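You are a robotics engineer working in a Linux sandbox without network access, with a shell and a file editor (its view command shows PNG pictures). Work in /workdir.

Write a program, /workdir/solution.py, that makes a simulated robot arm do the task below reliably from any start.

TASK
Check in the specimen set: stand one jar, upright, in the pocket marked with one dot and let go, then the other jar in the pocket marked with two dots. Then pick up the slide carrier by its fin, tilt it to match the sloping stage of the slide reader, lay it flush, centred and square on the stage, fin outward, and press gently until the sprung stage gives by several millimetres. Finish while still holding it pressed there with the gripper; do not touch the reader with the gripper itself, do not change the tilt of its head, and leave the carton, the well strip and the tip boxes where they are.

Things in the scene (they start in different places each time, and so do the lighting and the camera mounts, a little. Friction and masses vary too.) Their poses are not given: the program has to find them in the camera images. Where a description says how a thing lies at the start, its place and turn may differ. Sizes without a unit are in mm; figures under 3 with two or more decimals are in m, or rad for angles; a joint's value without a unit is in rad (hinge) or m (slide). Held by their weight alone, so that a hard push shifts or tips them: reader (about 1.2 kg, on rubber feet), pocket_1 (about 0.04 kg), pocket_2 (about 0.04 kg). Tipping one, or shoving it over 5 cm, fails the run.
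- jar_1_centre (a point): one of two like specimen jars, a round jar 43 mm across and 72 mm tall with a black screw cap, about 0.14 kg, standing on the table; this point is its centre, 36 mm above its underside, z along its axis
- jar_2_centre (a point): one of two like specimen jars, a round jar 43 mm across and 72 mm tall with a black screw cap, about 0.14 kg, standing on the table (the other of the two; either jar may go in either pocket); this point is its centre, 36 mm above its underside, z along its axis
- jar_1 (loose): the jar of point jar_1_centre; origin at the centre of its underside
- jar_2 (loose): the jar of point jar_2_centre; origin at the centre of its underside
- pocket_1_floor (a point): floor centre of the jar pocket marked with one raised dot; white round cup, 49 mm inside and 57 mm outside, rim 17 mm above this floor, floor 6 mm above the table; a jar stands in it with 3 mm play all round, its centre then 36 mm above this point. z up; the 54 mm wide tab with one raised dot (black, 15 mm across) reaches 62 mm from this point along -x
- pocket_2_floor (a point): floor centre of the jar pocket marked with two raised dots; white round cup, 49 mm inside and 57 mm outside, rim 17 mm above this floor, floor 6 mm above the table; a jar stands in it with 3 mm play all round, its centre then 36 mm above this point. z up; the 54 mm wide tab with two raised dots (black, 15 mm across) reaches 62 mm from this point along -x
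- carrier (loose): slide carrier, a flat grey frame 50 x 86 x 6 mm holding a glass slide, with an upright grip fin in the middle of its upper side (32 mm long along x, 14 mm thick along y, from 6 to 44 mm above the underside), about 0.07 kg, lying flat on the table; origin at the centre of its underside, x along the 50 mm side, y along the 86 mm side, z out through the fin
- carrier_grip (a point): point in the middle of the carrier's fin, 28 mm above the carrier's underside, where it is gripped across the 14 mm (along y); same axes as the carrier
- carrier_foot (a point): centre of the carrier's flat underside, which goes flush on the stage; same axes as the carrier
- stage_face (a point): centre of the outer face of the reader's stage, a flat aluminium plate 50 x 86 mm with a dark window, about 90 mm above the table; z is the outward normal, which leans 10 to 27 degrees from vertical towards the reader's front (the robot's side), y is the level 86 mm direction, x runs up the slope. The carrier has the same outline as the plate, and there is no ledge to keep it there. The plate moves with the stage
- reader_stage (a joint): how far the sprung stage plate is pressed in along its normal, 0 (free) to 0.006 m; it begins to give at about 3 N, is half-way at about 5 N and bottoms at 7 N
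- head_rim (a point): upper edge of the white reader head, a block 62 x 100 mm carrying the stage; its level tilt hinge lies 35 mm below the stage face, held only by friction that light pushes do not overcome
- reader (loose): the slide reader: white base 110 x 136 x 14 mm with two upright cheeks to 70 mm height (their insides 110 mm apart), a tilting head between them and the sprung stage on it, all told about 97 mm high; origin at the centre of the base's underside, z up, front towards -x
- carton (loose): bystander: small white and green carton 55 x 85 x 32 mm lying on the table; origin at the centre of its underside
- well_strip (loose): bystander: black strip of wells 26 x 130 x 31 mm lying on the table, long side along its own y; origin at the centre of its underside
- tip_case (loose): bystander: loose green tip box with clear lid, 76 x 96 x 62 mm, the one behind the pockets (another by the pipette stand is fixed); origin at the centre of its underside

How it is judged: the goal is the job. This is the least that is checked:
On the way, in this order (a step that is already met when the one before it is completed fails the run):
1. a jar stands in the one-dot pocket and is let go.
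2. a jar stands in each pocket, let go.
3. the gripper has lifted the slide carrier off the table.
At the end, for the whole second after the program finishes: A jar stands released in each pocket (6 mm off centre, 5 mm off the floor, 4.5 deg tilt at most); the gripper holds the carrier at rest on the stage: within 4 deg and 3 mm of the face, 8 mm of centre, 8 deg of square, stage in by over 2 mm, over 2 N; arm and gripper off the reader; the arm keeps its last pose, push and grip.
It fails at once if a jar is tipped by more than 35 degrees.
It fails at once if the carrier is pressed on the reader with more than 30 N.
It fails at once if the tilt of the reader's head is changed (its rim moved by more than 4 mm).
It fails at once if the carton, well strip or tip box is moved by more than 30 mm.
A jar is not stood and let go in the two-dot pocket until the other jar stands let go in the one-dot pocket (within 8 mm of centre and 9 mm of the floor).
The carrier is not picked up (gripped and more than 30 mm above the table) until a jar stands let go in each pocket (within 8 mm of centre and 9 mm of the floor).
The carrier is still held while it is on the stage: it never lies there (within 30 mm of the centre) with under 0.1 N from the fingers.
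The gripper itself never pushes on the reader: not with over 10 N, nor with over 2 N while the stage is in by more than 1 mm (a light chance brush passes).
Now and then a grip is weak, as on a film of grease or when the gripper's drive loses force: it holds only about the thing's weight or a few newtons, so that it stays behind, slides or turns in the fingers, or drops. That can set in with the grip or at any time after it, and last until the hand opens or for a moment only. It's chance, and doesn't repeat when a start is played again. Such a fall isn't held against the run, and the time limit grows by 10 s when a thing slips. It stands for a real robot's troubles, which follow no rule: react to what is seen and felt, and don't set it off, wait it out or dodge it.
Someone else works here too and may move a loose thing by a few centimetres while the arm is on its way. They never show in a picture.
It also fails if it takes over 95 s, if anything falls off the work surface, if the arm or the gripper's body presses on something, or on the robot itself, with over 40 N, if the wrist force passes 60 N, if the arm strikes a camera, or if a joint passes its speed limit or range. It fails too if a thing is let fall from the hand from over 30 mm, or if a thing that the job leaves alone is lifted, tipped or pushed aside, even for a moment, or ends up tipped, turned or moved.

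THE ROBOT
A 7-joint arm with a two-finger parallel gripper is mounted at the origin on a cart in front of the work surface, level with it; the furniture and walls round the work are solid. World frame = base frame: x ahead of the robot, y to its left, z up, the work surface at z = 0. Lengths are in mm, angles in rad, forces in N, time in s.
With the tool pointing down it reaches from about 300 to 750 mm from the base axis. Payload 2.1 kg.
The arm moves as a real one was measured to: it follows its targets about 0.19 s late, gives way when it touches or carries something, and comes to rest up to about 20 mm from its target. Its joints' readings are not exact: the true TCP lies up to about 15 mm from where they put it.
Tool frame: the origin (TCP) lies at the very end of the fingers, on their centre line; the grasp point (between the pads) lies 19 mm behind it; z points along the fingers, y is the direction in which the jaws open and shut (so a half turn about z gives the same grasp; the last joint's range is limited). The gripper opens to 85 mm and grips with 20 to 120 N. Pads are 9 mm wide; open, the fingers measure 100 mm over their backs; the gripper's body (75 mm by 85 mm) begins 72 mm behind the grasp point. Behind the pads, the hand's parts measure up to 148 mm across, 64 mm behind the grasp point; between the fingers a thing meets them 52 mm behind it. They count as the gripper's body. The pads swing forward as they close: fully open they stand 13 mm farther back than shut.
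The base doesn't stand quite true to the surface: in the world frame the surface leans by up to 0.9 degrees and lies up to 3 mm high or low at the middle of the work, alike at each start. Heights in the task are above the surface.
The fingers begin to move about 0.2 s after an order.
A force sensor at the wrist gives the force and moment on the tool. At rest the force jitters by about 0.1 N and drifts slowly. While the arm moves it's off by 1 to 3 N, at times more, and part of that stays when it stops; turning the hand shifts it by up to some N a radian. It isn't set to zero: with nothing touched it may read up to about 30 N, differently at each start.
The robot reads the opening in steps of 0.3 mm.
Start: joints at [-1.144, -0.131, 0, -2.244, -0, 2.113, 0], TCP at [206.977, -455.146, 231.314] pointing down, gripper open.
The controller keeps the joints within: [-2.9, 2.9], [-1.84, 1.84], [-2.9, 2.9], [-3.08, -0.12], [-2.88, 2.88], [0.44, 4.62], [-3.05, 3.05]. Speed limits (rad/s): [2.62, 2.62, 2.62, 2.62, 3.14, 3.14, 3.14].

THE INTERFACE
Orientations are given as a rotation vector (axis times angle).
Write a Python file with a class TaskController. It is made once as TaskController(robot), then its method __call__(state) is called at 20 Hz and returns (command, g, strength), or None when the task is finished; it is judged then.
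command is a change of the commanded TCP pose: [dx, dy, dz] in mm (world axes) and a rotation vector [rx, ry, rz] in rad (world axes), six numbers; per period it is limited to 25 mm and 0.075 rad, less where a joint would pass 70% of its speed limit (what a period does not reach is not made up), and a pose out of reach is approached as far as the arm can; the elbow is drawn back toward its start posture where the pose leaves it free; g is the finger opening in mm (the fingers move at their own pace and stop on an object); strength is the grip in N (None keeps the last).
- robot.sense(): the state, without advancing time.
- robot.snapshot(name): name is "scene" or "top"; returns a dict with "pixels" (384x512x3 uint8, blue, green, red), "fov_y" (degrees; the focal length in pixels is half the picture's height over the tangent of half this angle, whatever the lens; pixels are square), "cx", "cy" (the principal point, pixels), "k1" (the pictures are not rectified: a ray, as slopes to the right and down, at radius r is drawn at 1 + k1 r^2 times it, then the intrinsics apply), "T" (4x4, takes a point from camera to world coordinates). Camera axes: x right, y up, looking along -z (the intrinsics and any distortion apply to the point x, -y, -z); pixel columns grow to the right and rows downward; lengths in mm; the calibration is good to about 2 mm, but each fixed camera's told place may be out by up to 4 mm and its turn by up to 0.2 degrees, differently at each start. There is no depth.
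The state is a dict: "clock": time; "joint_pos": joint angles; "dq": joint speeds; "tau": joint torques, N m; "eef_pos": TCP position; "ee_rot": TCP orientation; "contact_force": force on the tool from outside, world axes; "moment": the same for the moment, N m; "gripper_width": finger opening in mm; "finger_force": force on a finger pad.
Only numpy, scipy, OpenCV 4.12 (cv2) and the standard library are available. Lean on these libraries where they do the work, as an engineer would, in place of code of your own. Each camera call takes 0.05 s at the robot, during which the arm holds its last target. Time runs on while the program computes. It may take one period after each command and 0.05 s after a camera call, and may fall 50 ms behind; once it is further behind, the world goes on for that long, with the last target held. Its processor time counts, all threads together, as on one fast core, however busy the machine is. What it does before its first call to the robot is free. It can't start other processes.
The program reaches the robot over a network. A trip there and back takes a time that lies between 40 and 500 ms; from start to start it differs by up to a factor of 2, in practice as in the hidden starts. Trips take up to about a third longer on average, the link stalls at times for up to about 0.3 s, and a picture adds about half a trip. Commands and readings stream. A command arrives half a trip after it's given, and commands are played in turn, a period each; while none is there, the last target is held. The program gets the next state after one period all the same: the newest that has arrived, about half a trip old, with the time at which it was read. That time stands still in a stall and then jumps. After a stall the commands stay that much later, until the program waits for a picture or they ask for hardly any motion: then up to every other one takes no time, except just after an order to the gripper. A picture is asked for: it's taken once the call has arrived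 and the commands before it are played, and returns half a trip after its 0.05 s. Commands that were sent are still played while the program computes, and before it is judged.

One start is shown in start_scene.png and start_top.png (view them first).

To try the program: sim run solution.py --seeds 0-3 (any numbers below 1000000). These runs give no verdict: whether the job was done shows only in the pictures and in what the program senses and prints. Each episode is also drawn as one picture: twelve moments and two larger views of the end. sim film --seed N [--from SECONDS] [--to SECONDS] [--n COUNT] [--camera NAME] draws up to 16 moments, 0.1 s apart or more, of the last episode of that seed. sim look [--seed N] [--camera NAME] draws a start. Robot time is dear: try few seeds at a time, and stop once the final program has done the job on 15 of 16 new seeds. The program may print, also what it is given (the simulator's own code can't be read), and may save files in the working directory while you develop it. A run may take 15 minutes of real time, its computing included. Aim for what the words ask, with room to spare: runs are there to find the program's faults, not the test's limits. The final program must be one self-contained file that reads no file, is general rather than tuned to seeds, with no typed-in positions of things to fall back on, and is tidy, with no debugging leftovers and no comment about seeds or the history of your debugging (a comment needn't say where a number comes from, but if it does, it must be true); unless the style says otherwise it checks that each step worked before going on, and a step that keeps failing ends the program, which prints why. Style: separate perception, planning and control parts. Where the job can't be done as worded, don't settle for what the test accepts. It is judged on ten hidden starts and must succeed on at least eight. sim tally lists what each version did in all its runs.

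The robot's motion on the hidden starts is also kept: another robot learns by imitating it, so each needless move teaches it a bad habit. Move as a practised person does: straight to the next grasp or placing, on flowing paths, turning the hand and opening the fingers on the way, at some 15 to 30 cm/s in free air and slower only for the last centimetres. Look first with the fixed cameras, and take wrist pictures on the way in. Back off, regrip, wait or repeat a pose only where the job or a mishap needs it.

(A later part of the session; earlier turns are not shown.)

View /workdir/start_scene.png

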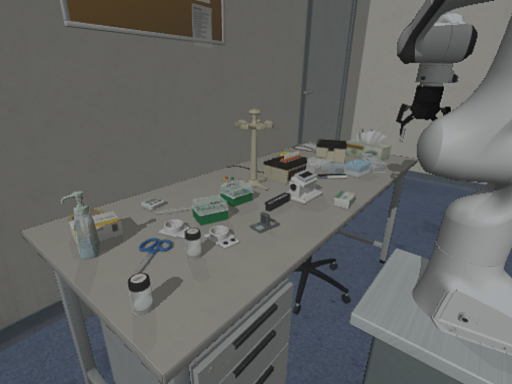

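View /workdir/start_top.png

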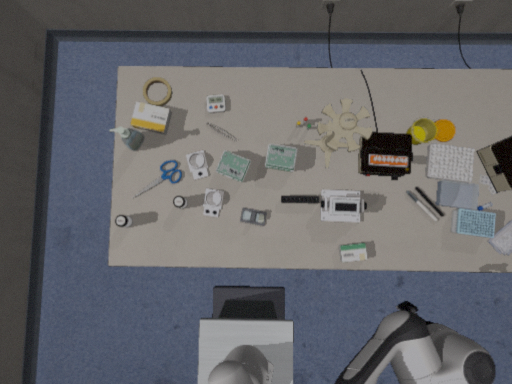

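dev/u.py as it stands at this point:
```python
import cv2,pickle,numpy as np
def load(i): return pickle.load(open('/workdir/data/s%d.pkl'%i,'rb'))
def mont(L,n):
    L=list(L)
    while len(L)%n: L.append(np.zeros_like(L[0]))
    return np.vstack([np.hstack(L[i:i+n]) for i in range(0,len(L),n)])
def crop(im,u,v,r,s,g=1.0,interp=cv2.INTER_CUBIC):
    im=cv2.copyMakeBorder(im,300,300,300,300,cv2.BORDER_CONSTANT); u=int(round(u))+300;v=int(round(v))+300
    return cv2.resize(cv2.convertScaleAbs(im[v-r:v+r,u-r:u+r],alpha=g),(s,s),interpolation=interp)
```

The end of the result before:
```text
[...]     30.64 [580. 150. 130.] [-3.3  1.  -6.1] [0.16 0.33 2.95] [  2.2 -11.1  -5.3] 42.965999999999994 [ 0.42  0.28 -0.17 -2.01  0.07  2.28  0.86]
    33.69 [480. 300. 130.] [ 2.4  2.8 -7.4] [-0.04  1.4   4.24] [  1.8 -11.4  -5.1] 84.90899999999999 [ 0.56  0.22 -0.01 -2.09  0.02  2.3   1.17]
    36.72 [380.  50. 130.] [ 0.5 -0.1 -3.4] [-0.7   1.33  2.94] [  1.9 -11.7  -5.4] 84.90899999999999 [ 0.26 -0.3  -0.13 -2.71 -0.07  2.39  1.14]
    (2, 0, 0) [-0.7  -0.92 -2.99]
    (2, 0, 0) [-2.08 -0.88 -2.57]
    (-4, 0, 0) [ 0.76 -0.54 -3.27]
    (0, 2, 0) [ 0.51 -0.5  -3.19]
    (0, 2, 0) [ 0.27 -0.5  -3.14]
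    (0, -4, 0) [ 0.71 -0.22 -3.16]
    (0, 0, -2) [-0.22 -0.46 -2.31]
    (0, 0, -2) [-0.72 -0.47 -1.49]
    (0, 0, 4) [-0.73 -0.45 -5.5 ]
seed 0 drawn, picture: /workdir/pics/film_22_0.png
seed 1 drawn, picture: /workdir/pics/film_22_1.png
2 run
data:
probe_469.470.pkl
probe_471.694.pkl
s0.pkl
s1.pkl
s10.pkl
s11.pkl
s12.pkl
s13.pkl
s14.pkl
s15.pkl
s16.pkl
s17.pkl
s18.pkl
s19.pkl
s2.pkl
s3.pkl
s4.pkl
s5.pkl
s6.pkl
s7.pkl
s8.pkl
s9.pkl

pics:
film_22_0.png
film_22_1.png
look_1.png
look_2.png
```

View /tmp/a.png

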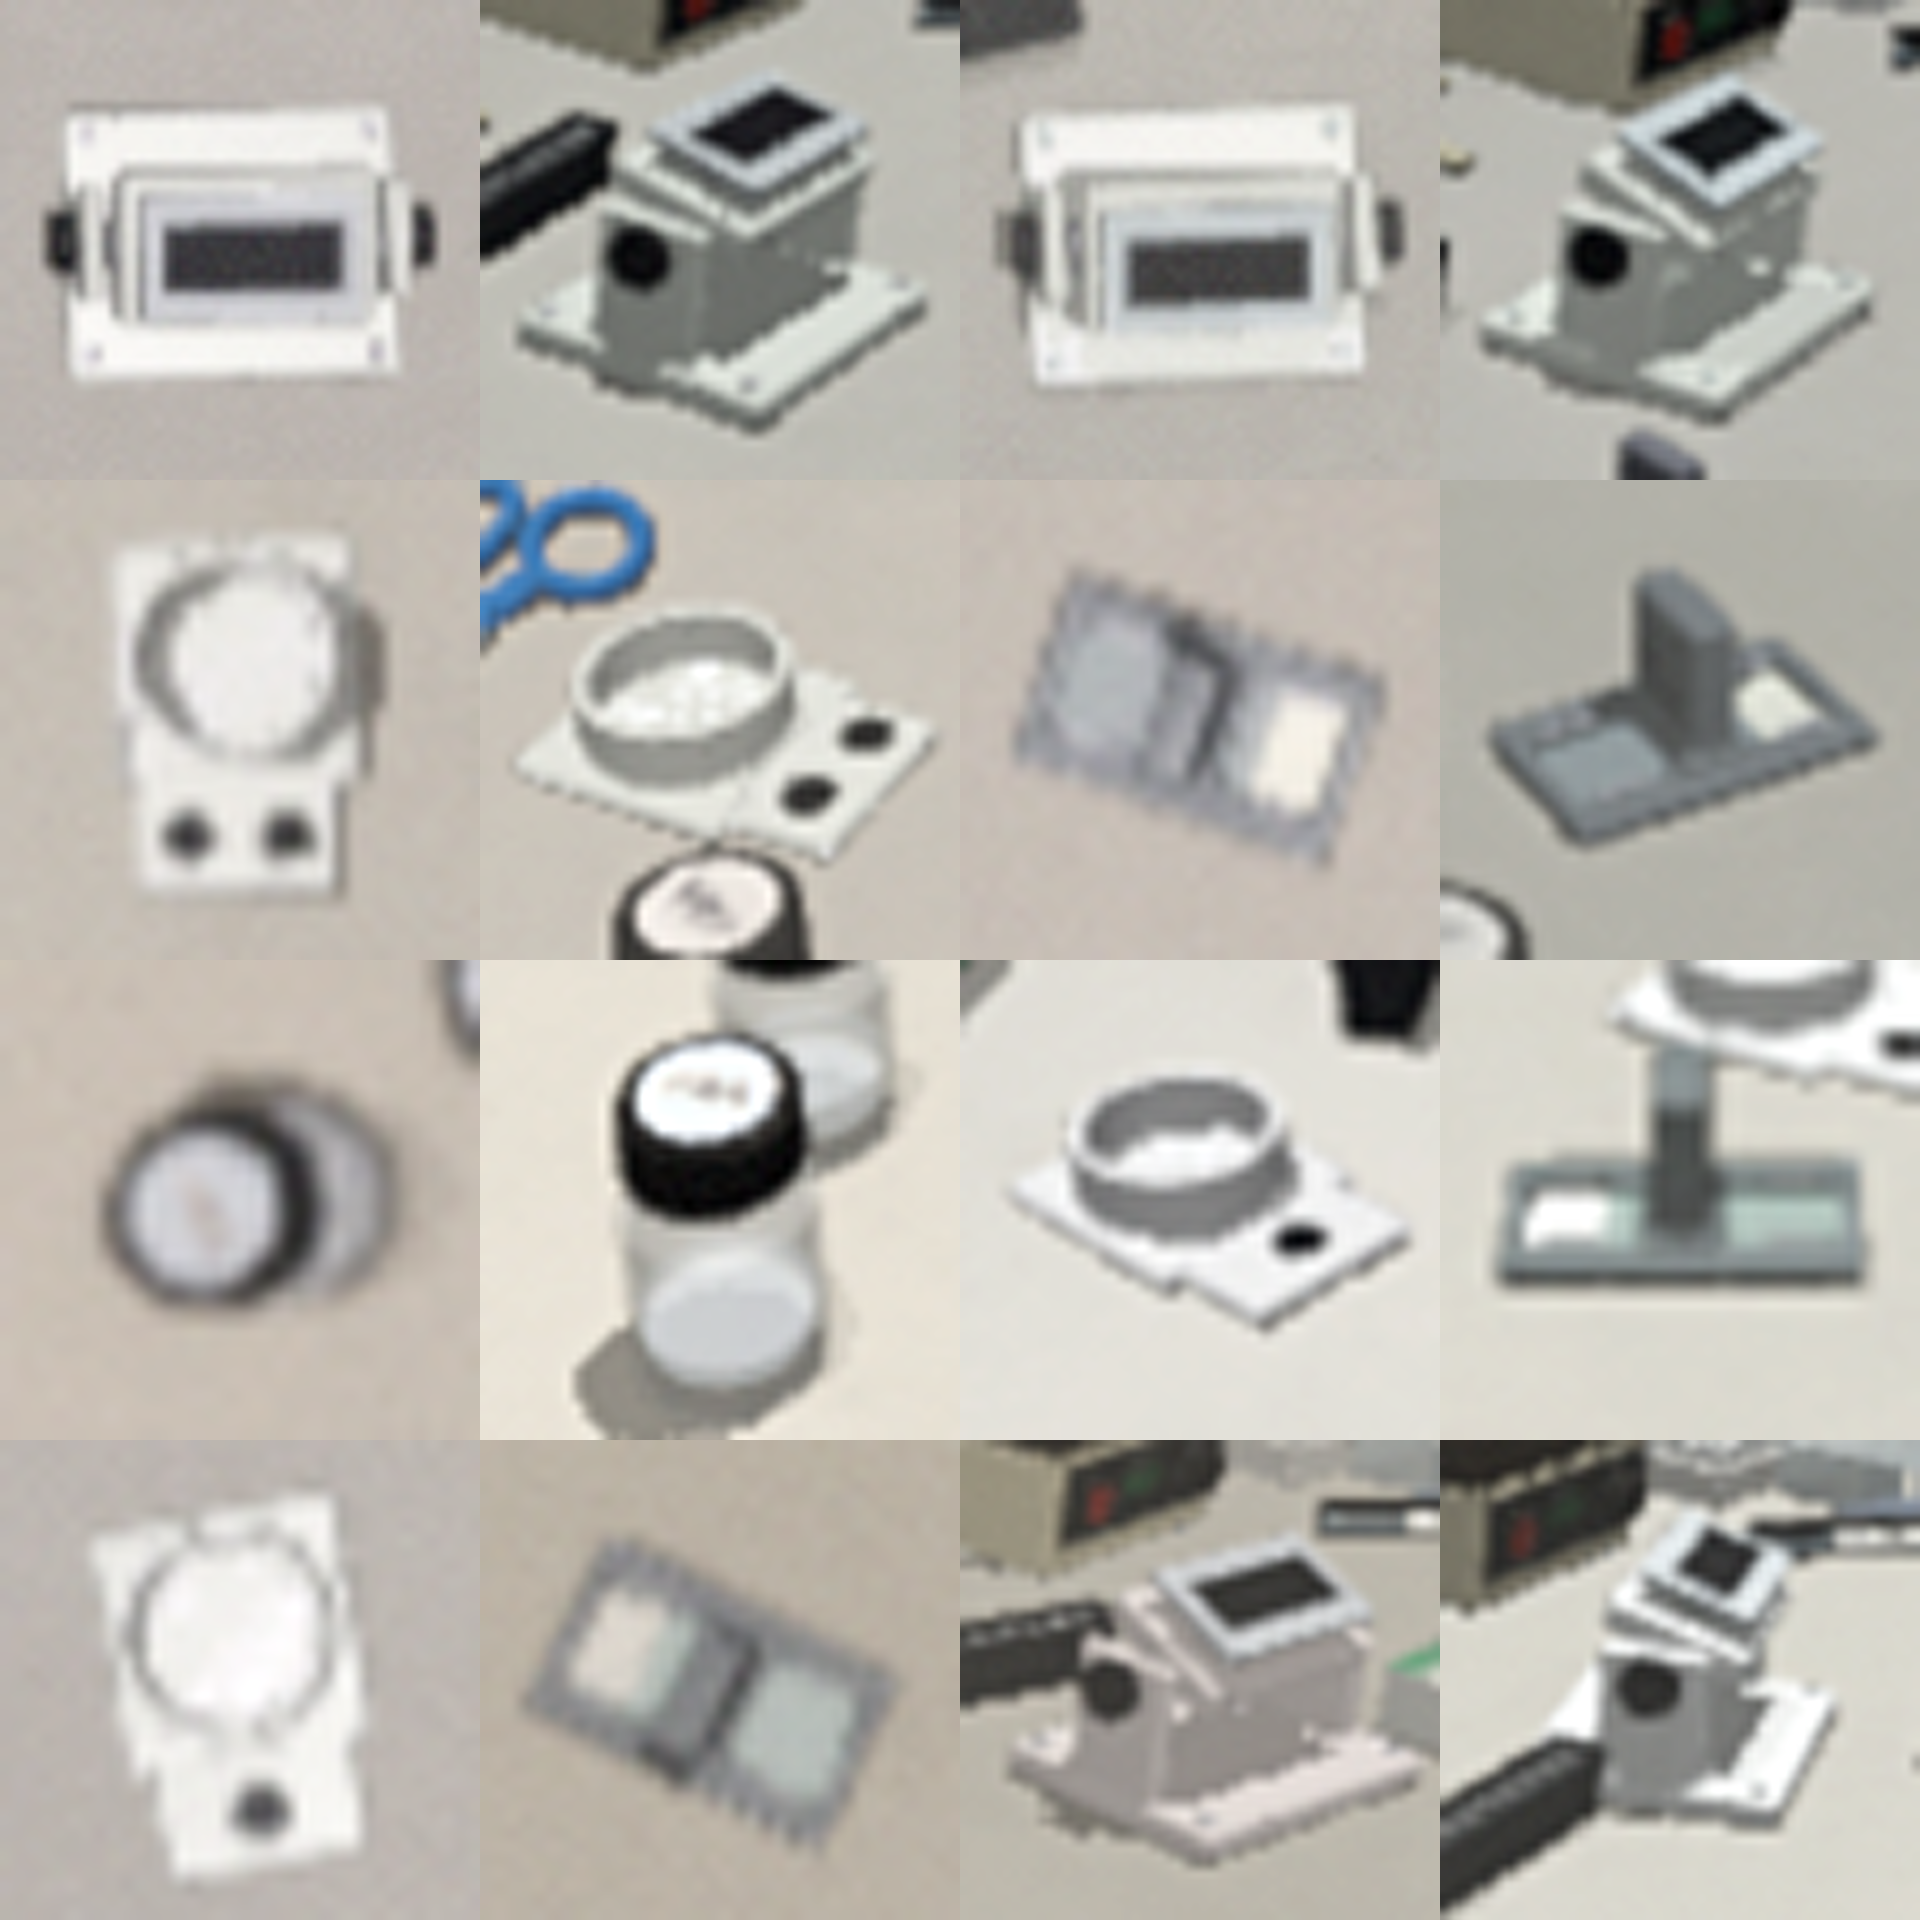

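```bash
cd /workdir/dev; cat >> u.py <<'E'
def proj(s,P):
    q=(np.atleast_2d(P)-s['T'][:3,3])@s['T'][:3,:3]; a=q[:,0]/-q[:,2]; b=q[:,1]/q[:,2]
    f=192/np.tan(np.radians(s['fov_y']/2))*(1+s['k1']*(a*a+b*b)); return np.c_[s['cx']+f*a,s['cy']+f*b]
E
python3 -c "
from u import *
from scipy.spatial.transform import Rotation as R
log,P=pickle.load(open('../data/probe_469.470.pkl','rb'))
def C(p,n,r,g=1.8):
    c=proj(p[n],p['state']['eef_pos']+[0,0,70])[0]; im=p[n]['pixels'].copy(); t=proj(p[n],p['state']['eef_pos'])[0]
    im[int(round(t[1])),int(round(t[0]))]=(0,0,255)
    return crop(im,*c,r,480,g)
cv2.imwrite('/tmp/a.png',mont([C(P[i],n,60) for i in (0,1,2,3,4,11,12,13) for n in ('scene','top')],4))
cv2.imwrite('/tmp/b.png',mont([crop(P[i]['scene']['pixels'],*proj(P[i]['scene'],P[i]['state']['eef_pos']+[0,0,90])[0],100,660,2.2) for i in range(5,11)],3))
for st,p,r,w in log[55:245:3]: print(round(st['clock'],2),p.round(1),(st['eef_pos']-p).round(1),np.degrees((R.from_rotvec(st['ee_rot'])*R.from_rotvec(r).inv()).as_rotvec()).round(1),st['contact_force'].round(1),w,round(st['gripper_width'],1))
"
```

View /tmp/a.png

View /tmp/b.png

View /workdir/pics/film_22_0.png

```text
3.17 [ 450. -250.  180.] [-2.8  2.1 -4. ] [ 0.5  1.1 -0.4] [  5.6  12.  -21.3] 15 15.0
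3.32 [ 450. -250.  180.] [-2.6  2.3 -3.9] [ 0.6  1.1 -0.4] [  5.7  11.9 -21.1] 15 15.0
3.97 [ 450.  -249.7  179.9] [-2.2  2.3 -3.6] [ 0.7  0.9 -0.4] [  5.4  12.1 -21.2] 45 15.0
4.12 [ 450.  -245.2  179.2] [-2.3 -2.2 -2.9] [ 0.7  0.7 -0.4] [  5.4  12.  -21.1] 45 15.0
4.27 [ 450.  -232.6  177.1] [ -2.1 -14.6  -0.8] [ 0.7 -0.  -0.3] [  5.5  11.9 -21.1] 45 17.4
4.42 [ 450.  -210.5  173.4] [ -1.1 -34.8   2.9] [ 0.7 -1.3 -0.1] [  4.8  12.  -21.2] 45 39.6
4.56 [ 450.  -179.4  168.2] [  1.  -59.4   6.9] [ 0.8 -2.9  0.5] [  5.6  12.2 -21.3] 45 45.0
4.72 [ 450.  -141.6  161.9] [  2.9 -81.6   7.8] [ 0.9 -4.   0.7] [  5.   10.7 -20.7] 45 45.0
4.87 [ 450. -100.  155.] [  6.3 -95.7   7.8] [ 1.  -4.8  0.6] [  5.7  10.8 -20.9] 45 45.0
5.02 [450.  -58.4 148.1] [  10.2 -100.     8.4] [ 0.9 -5.6  0.6] [  6.2  11.  -21.2] 45 45.0
5.17 [450.  -20.6 141.8] [ 11.5 -94.5   8.3] [ 0.8 -5.8  0.7] [  4.8  10.3 -22.1] 45 45.0
5.31 [450.   10.5 136.6] [ 10.1 -83.8   8. ] [ 0.9 -5.4  0.7] [  6.4  11.2 -21.9] 45 45.0
5.46 [450.   32.6 132.9] [  5.8 -65.4   6.9] [ 0.7 -4.6  0.8] [  5.   12.4 -20.6] 45 45.0
5.62 [450.   45.2 130.8] [  0.  -42.7   4.2] [ 0.4 -3.6  0.8] [  4.8  13.  -20.7] 45 45.0
5.77 [450.   49.7 130.1] [ -2.2 -22.4   1.3] [ 0.3 -2.5  0.8] [  5.7  12.3 -20.7] 45 45.0
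5.91 [450.  50. 130.] [-1.9 -8.  -1.5] [ 0.4 -1.6  0.8] [  5.7  12.  -20.5] 45 45.0
6.07 [450.  50. 130.] [-0.7  0.5 -4.2] [ 0.6 -1.1  0.9] [  5.6  12.9 -20.7] 45 45.0
6.21 [450.  50. 130.] [-0.1  2.2 -5.4] [ 0.6 -0.9  0.9] [  5.5  12.1 -21. ] 45 45.0
6.36 [450.  50. 130.] [ 0.3  1.2 -5.5] [ 0.7 -0.8  0.9] [  5.6  12.1 -20.9] 45 45.0
6.52 [450.  50. 130.] [ 0.3  0.7 -5.3] [ 0.7 -0.8  0.8] [  5.4  12.  -20.8] 45 45.0
6.66 [450.  50. 130.] [ 0.3  0.9 -5. ] [ 0.7 -0.8  0.8] [  5.6  12.3 -20.7] 45 45.0
6.81 [450.  50. 130.] [ 0.3  1.1 -4.9] [ 0.7 -0.8  0.8] [  5.4  12.2 -20.8] 45 45.0
7.47 [449.9  50.3 130. ] [ 0.2  0.9 -5. ] [ 0.7 -0.8  0.8] [  5.4  12.2 -20.9] 85 45.0
7.61 [449.2  54.  130. ] [ 1.  -2.9 -5. ] [ 0.7 -0.8  0.1] [  5.4  12.3 -20.9] 85 45.0
7.77 [447.1  64.5 130. ] [  3.1 -13.2  -5. ] [ 0.7 -0.8 -1.8] [  5.5  12.3 -20.8] 85 48.4
7.91 [443.4  82.9 130. ] [  6.5 -29.9  -5. ] [ 0.7 -0.8 -4.8] [  5.6  12.2 -20.3] 85 69.6
8.07 [438.2 108.8 130. ] [ 10.6 -47.6  -5. ] [ 0.7 -0.7 -8.5] [  5.2  12.  -20.8] 85 84.9
8.22 [431.9 140.4 130. ] [ 14.3 -63.2  -5. ] [  0.7  -0.7 -12.1] [  4.9  11.9 -20.5] 85 84.9
8.36 [425. 175. 130.] [ 16.9 -75.9  -5.1] [  0.7  -0.6 -15. ] [  5.3  10.  -20.6] 85 84.9
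8.52 [418.1 209.6 130. ] [ 16.6 -80.   -4.9] [  0.7  -0.6 -16.1] [  4.7  12.2 -20.7] 85 84.9
8.66 [411.8 241.2 130. ] [ 15.7 -80.5  -4.3] [  0.7  -0.7 -16.3] [  5.4   9.7 -21.8] 85 84.9
8.8 [406.6 267.1 130. ] [ 13.4 -73.5  -3.6] [  0.8  -0.7 -15.1] [  5.9  12.1 -21.3] 85 84.9
8.97 [402.9 285.5 130. ] [  8.7 -55.1  -3. ] [  0.8  -0.8 -11.8] [  4.6  10.6 -19.7] 85 84.9
9.12 [400.8 296.  130. ] [  4.6 -37.5  -3. ] [ 0.8 -0.8 -8.5] [  4.6  11.4 -20.1] 85 84.9
9.26 [400.1 299.7 130. ] [  1.4 -20.8  -3.4] [ 0.9 -0.7 -5.4] [  5.4  11.8 -20.4] 85 84.9
9.42 [400. 300. 130.] [-1.2 -6.  -4.2] [ 0.9 -0.6 -2.7] [  5.1  11.5 -20.4] 85 84.9
9.57 [400. 300. 130.] [-2.4  1.3 -4.9] [ 0.9 -0.5 -1.4] [  5.2  11.5 -20.8] 85 84.9
9.72 [400. 300. 130.] [-2.   2.7 -5.3] [ 0.9 -0.4 -1. ] [  5.   11.1 -20.9] 85 84.9
9.85 [400. 300. 130.] [-1.3  1.9 -5.3] [ 0.9 -0.4 -1. ] [  5.4  11.1 -20.4] 85 84.9
10.02 [400. 300. 130.] [-0.9  1.4 -5.3] [ 0.9 -0.4 -1. ] [  5.1  10.9 -20.4] 85 84.9
10.16 [400. 300. 130.] [-1.   1.6 -5.3] [ 0.9 -0.4 -0.9] [  5.3  11.2 -20.4] 85 84.9
10.32 [400. 300. 130.] [-1.1  1.6 -5.3] [ 0.9 -0.4 -0.9] [  5.3  11.  -20.5] 85 84.9
10.98 [399.9 300.3 130. ] [-0.9  1.3 -5.3] [ 0.8 -0.4 -0.7] [  5.4  11.2 -20.4] 85 84.9
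11.13 [398.2 303.5 130. ] [ 0.7 -2.  -5.3] [ 0.8 -0.5  1.9] [  5.3  11.  -20.5] 85 84.9
11.29 [393.9 312.2 130. ] [  5.1 -10.7  -5.3] [ 0.8 -0.5  8.8] [  5.2  11.1 -20.5] 85 84.9
11.44 [386.9 326.2 130. ] [ 11.9 -24.   -5.1] [ 0.8 -0.6 19.3] [  5.4  10.6 -21.4] 85 84.9
11.58 [378.1 343.8 130. ] [ 18.2 -36.9  -4.8] [ 0.7 -0.7 29. ] [  5.3  11.2 -21. ] 85 84.9
11.74 [368.8 362.4 130. ] [ 20.5 -42.6  -4.4] [ 0.8 -0.7 34.2] [  6.    9.5 -20.6] 85 84.9
11.89 [360.5 379.  130. ] [ 19.6 -42.2  -4. ] [ 0.8 -0.7 35.6] [  5.7  10.5 -21.4] 85 84.9
12.03 [354.3 391.3 130. ] [ 16.9 -38.1  -3.8] [ 0.8 -0.7 34.2] [  5.6  11.3 -21.2] 85 84.9
12.19 [351.  398.1 130. ] [  9.8 -25.   -3.7] [ 0.9 -0.6 25.6] [  5.5  11.6 -20.6] 85 84.9
12.34 [350. 400. 130.] [  2.9 -12.1  -4. ] [ 0.9 -0.5 16.3] [  5.5  13.2 -20.4] 85 84.9
12.48 [350. 400. 130.] [-1.7 -2.9 -4.4] [ 1.  -0.3  9.5] [  5.5  13.3 -20.4] 85 84.9
12.64 [350. 400. 130.] [-2.6  0.7 -4.9] [ 1.  -0.2  6. ] [  5.4  12.8 -20.7] 85 84.9
12.79 [350. 400. 130.] [-1.1  0.2 -5.2] [ 0.9 -0.2  5.1] [  5.9  12.8 -20.9] 85 84.9
12.94 [350. 400. 130.] [ 0.1 -0.8 -5.2] [ 0.9 -0.2  4.9] [  5.9  12.1 -20.7] 85 84.9
13.09 [350. 400. 130.] [ 0.2 -0.9 -5.2] [ 0.9 -0.3  4.9] [  6.   12.3 -20.7] 85 84.9
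13.24 [350. 400. 130.] [ 0.1 -0.8 -5.3] [ 0.8 -0.3  4.9] [  5.9  12.2 -20.7] 85 84.9
13.38 [350. 400. 130.] [ 0.2 -0.8 -5.3] [ 0.8 -0.3  4.9] [  5.8  12.2 -20.8] 85 84.9
14.03 [349.2 399.7 130.9] [ 1.2 -0.8 -6.2] [ 0.7 -0.4  4.3] [  5.7  12.4 -20.6] 85 84.9
14.18 [344.8 398.3 135.8] [  5.7   0.7 -11.1] [ 0.8 -0.4  0.8] [  5.7  12.3 -20.6] 85 84.9
14.33 [335.3 395.1 146.3] [ 14.9   4.  -21.6] [ 0.7 -0.3 -6.7] [  5.8  12.1 -20.6] 85 84.9
14.47 [321.4 390.5 161.7] [ 26.4   9.8 -36.9] [  0.6  -0.2 -16.4] [  6.   12.4 -20.8] 85 84.9
14.62 [305. 385. 180.] [ 37.9  15.7 -51.6] [  0.3   0.  -23.8] [  5.7  12.  -21.7] 85 84.9
```

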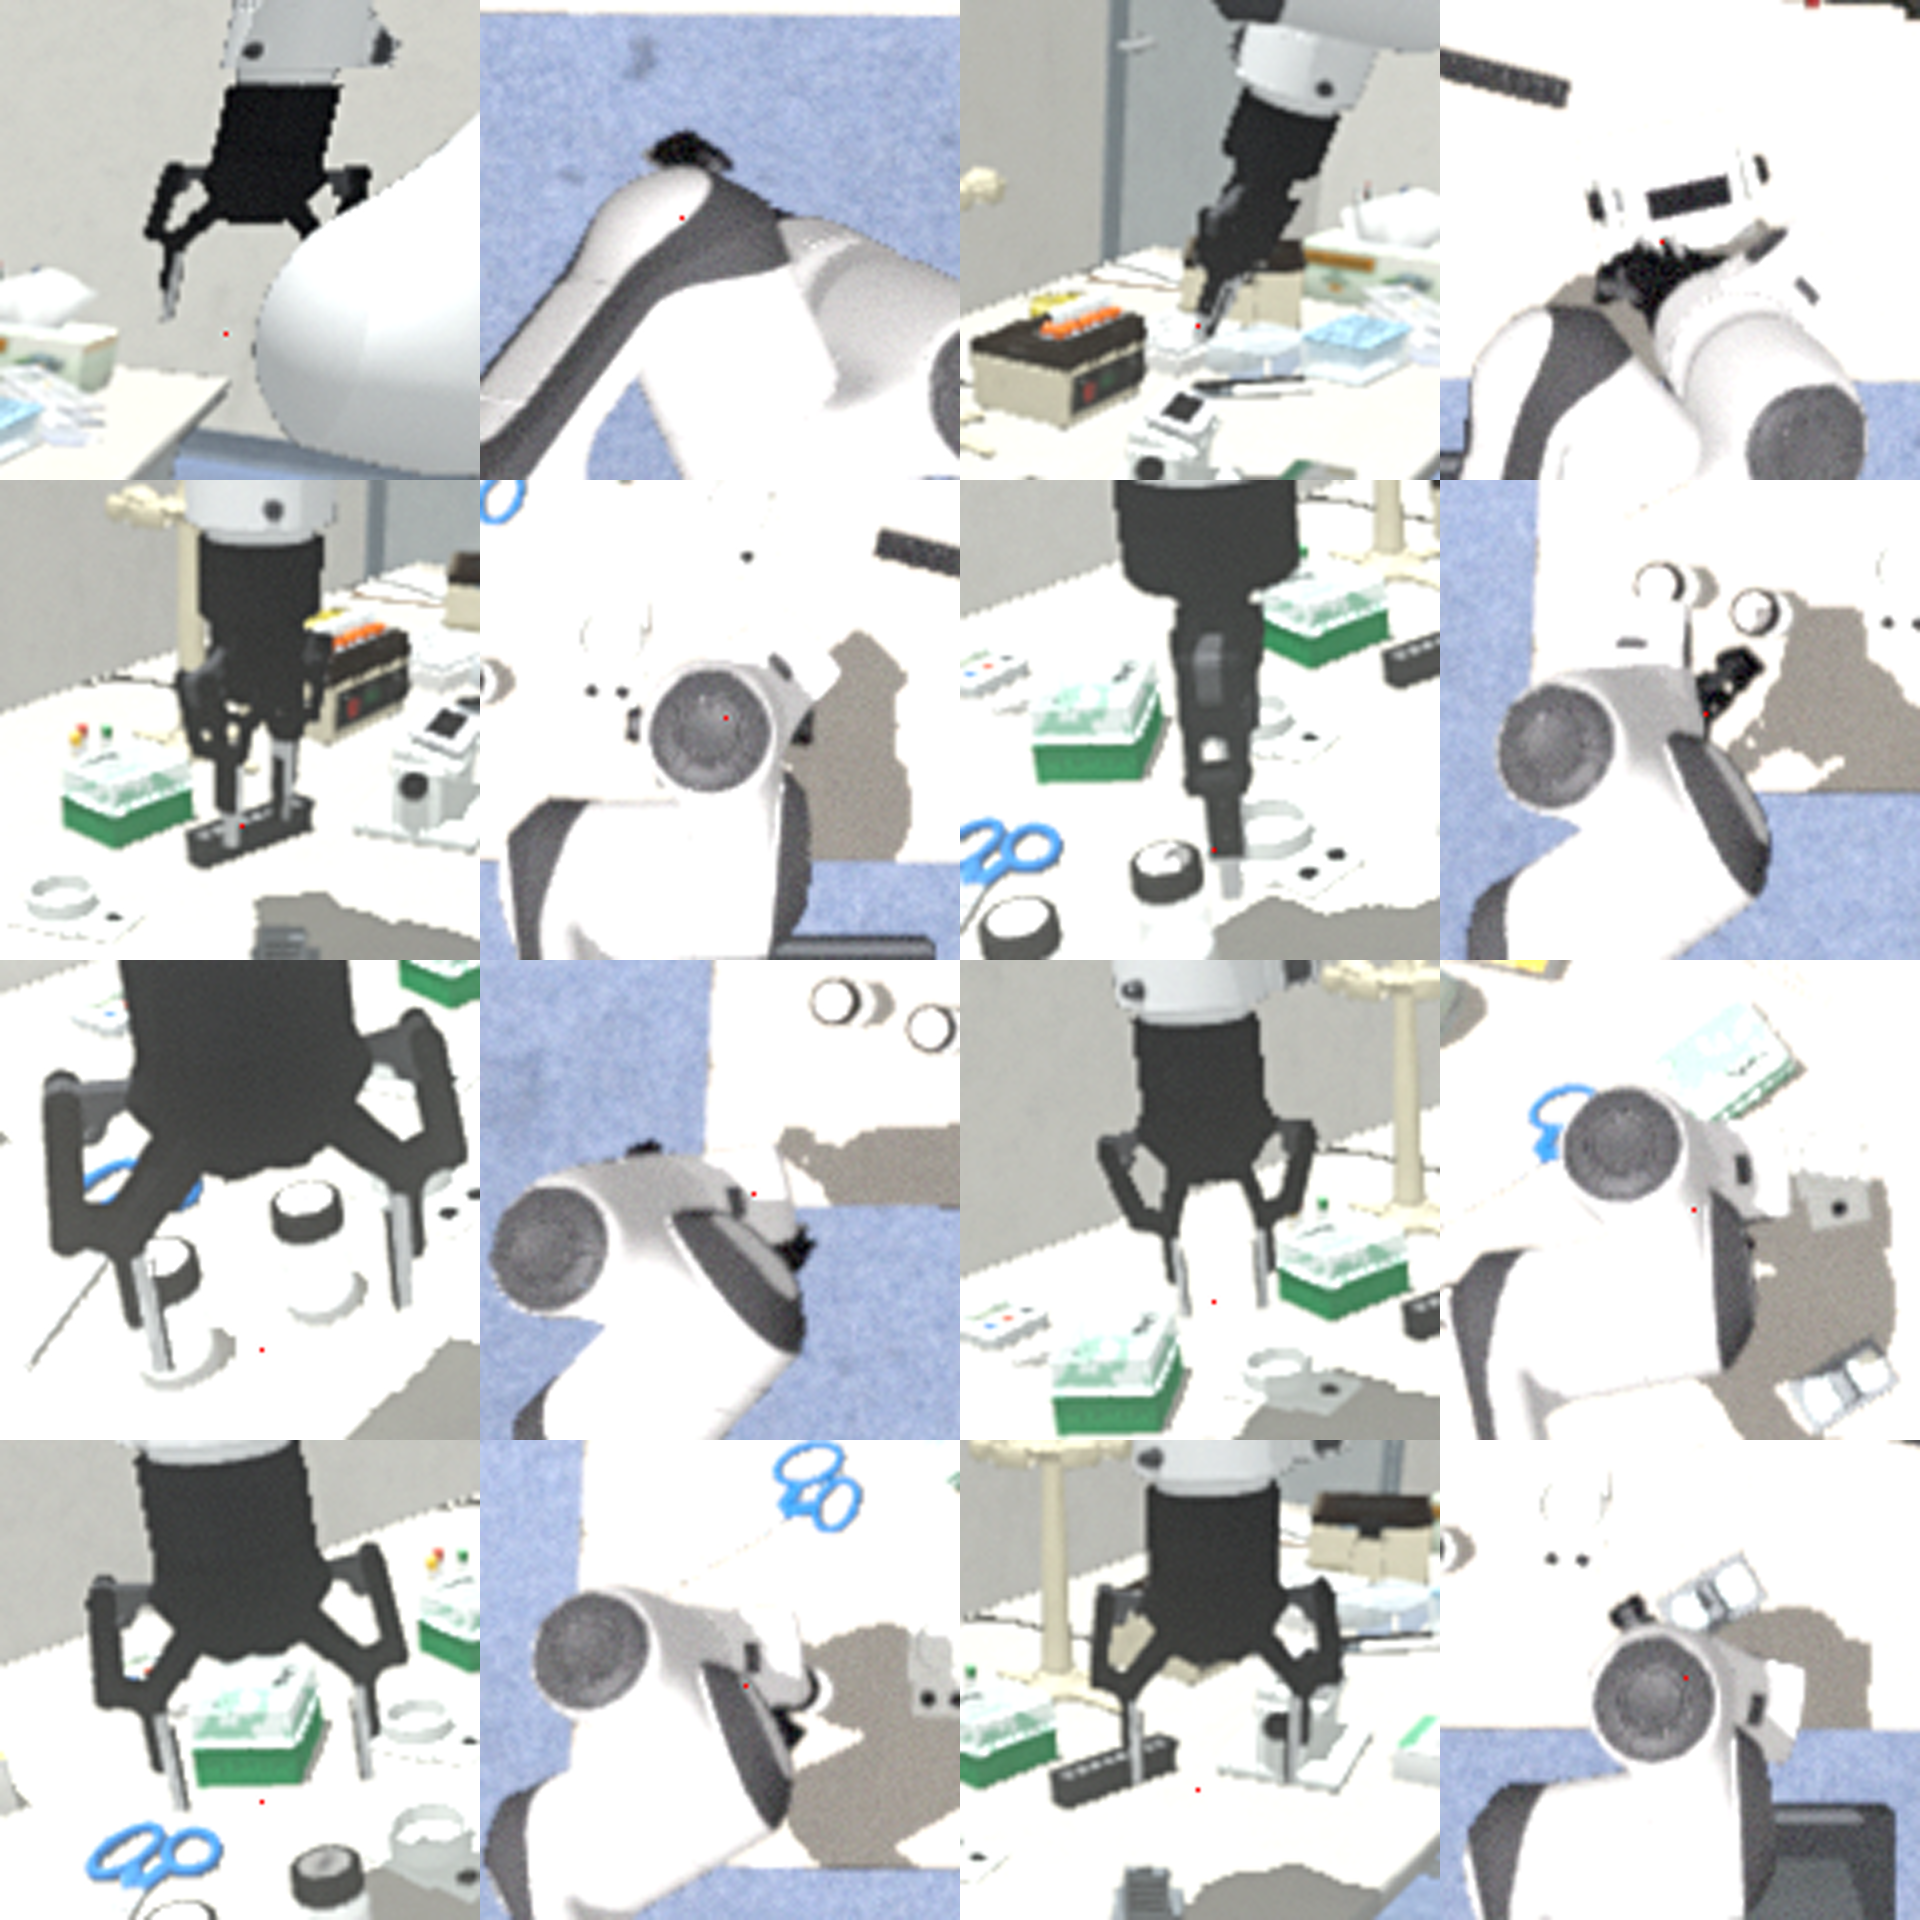

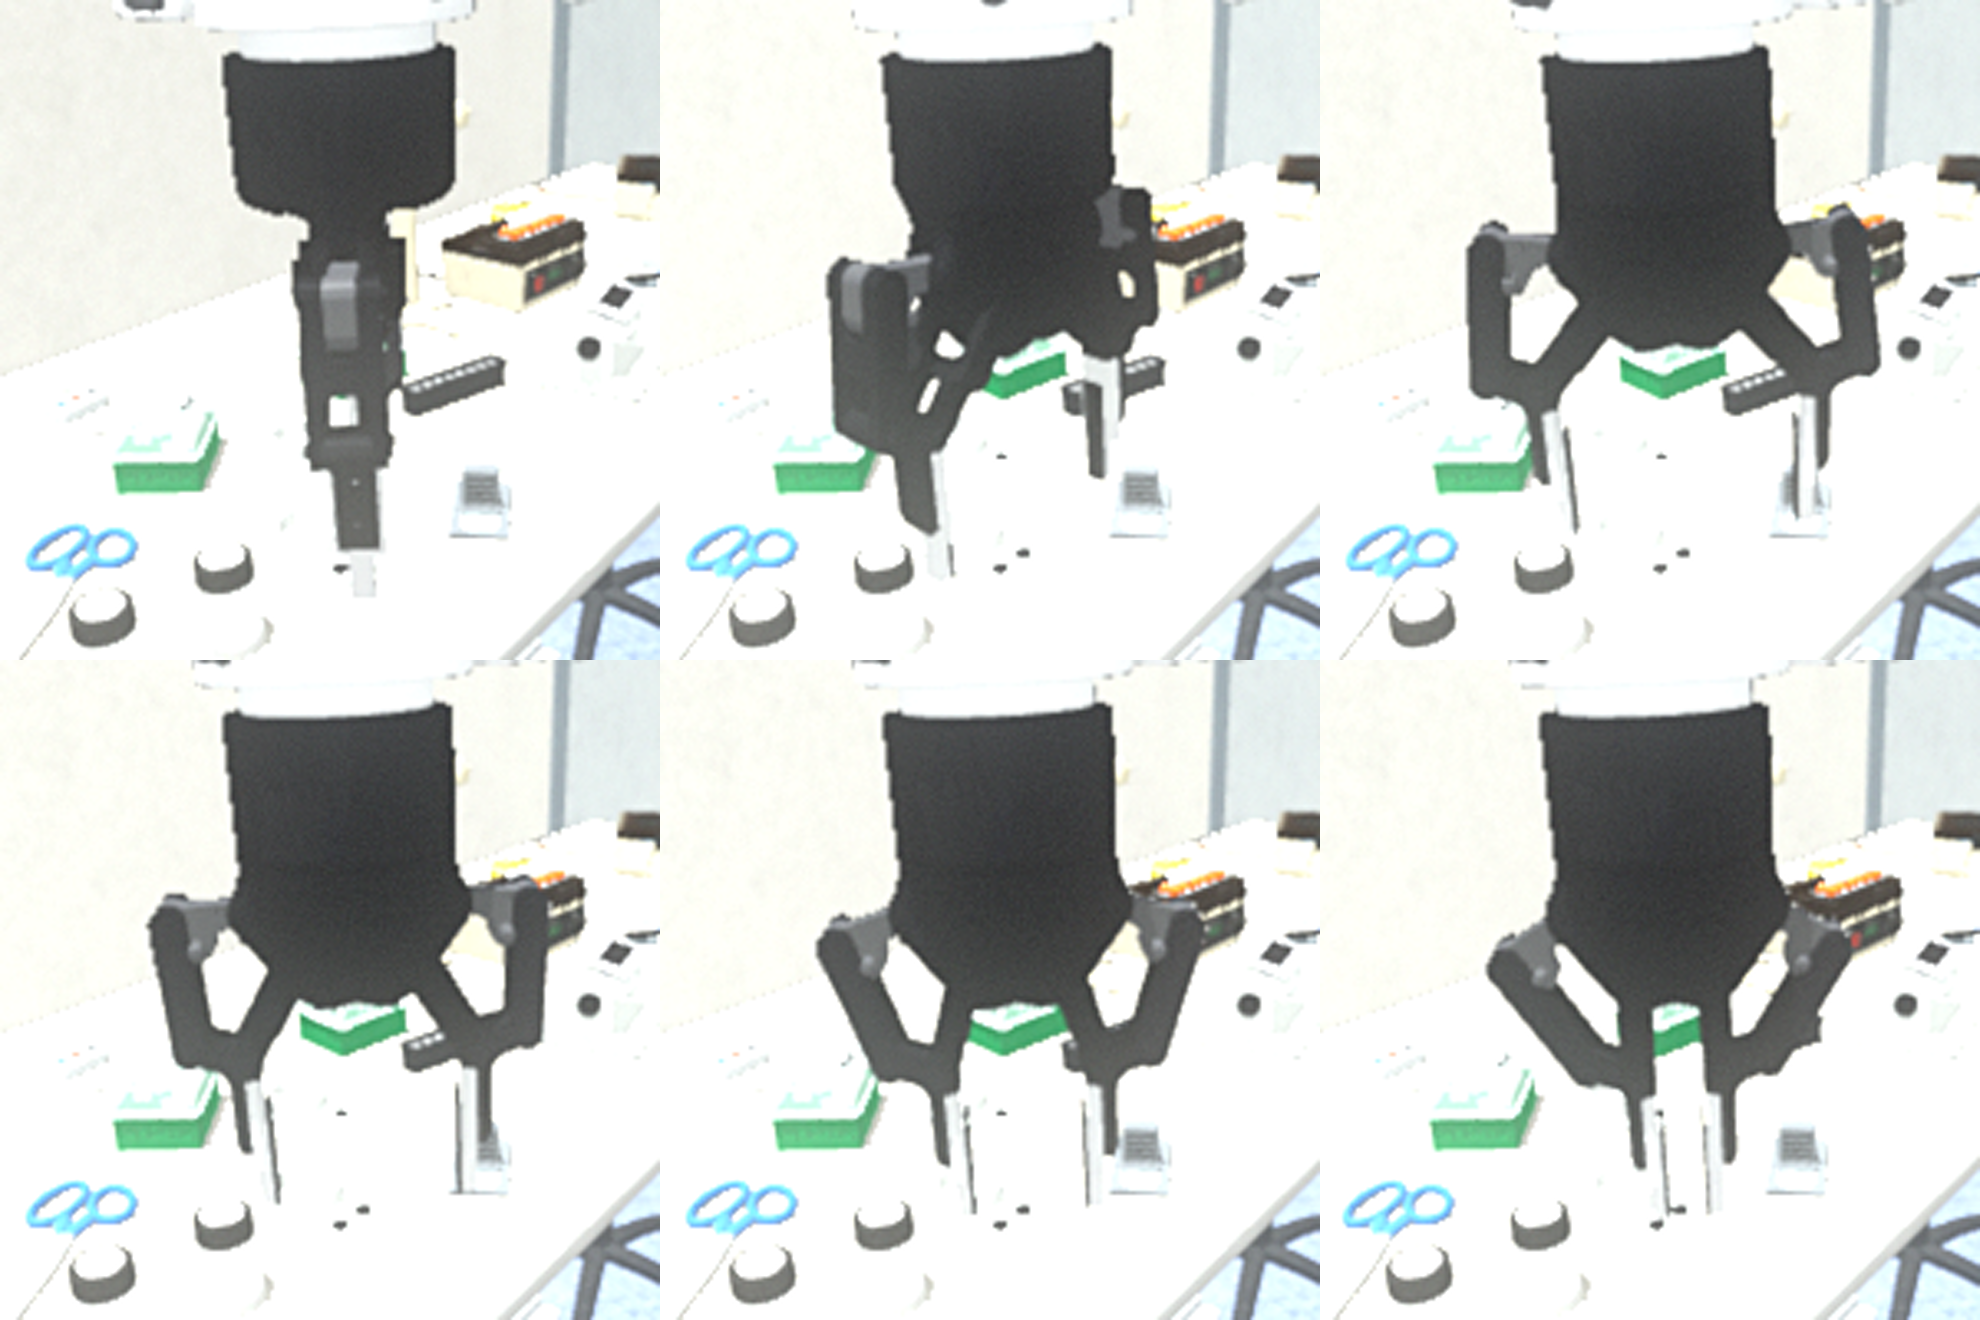

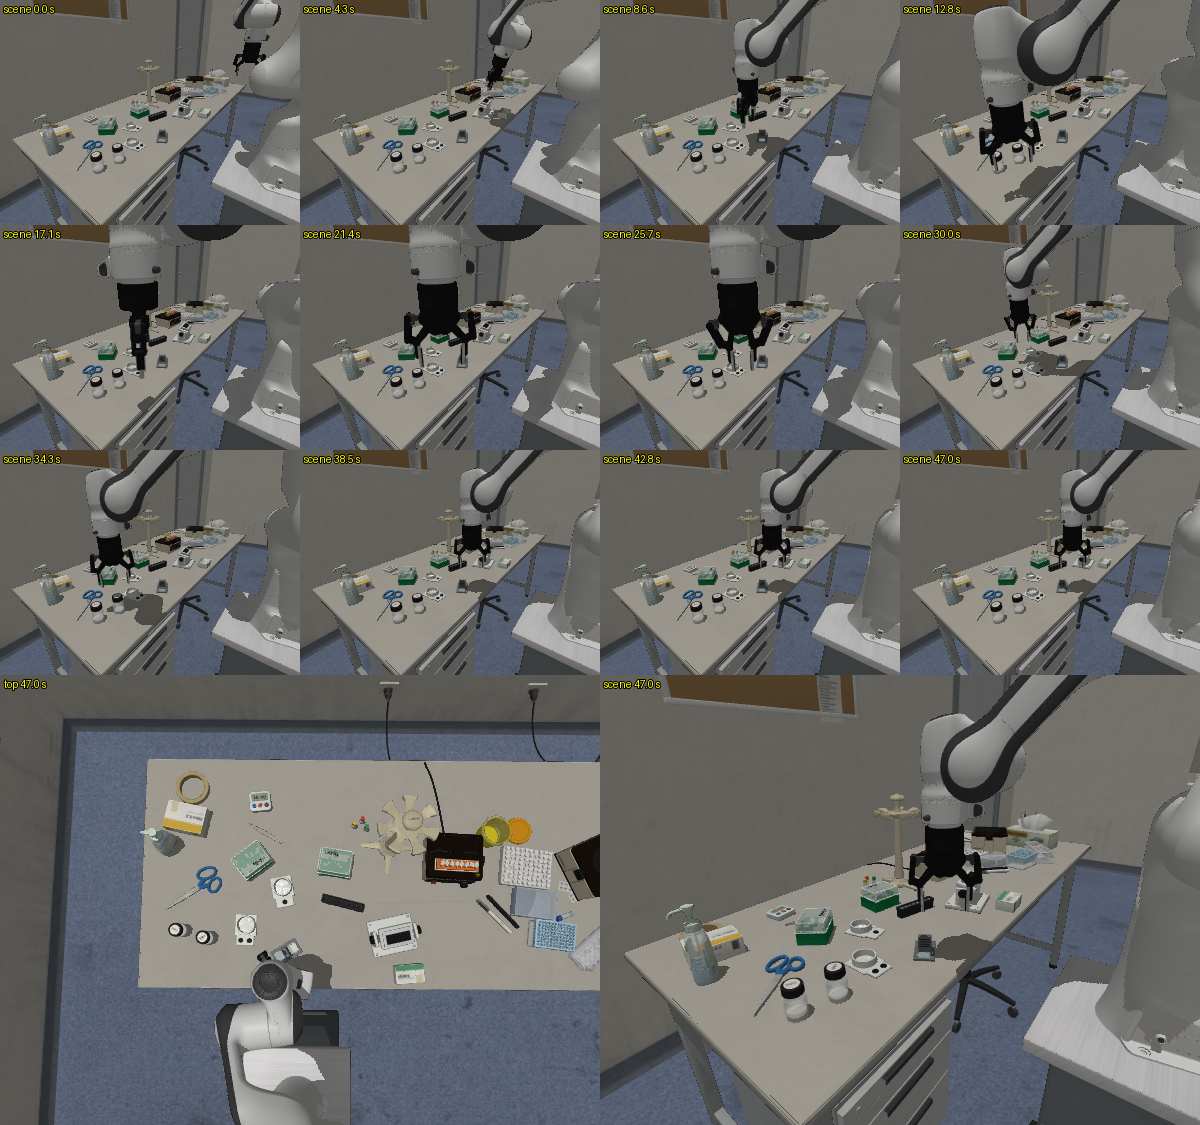

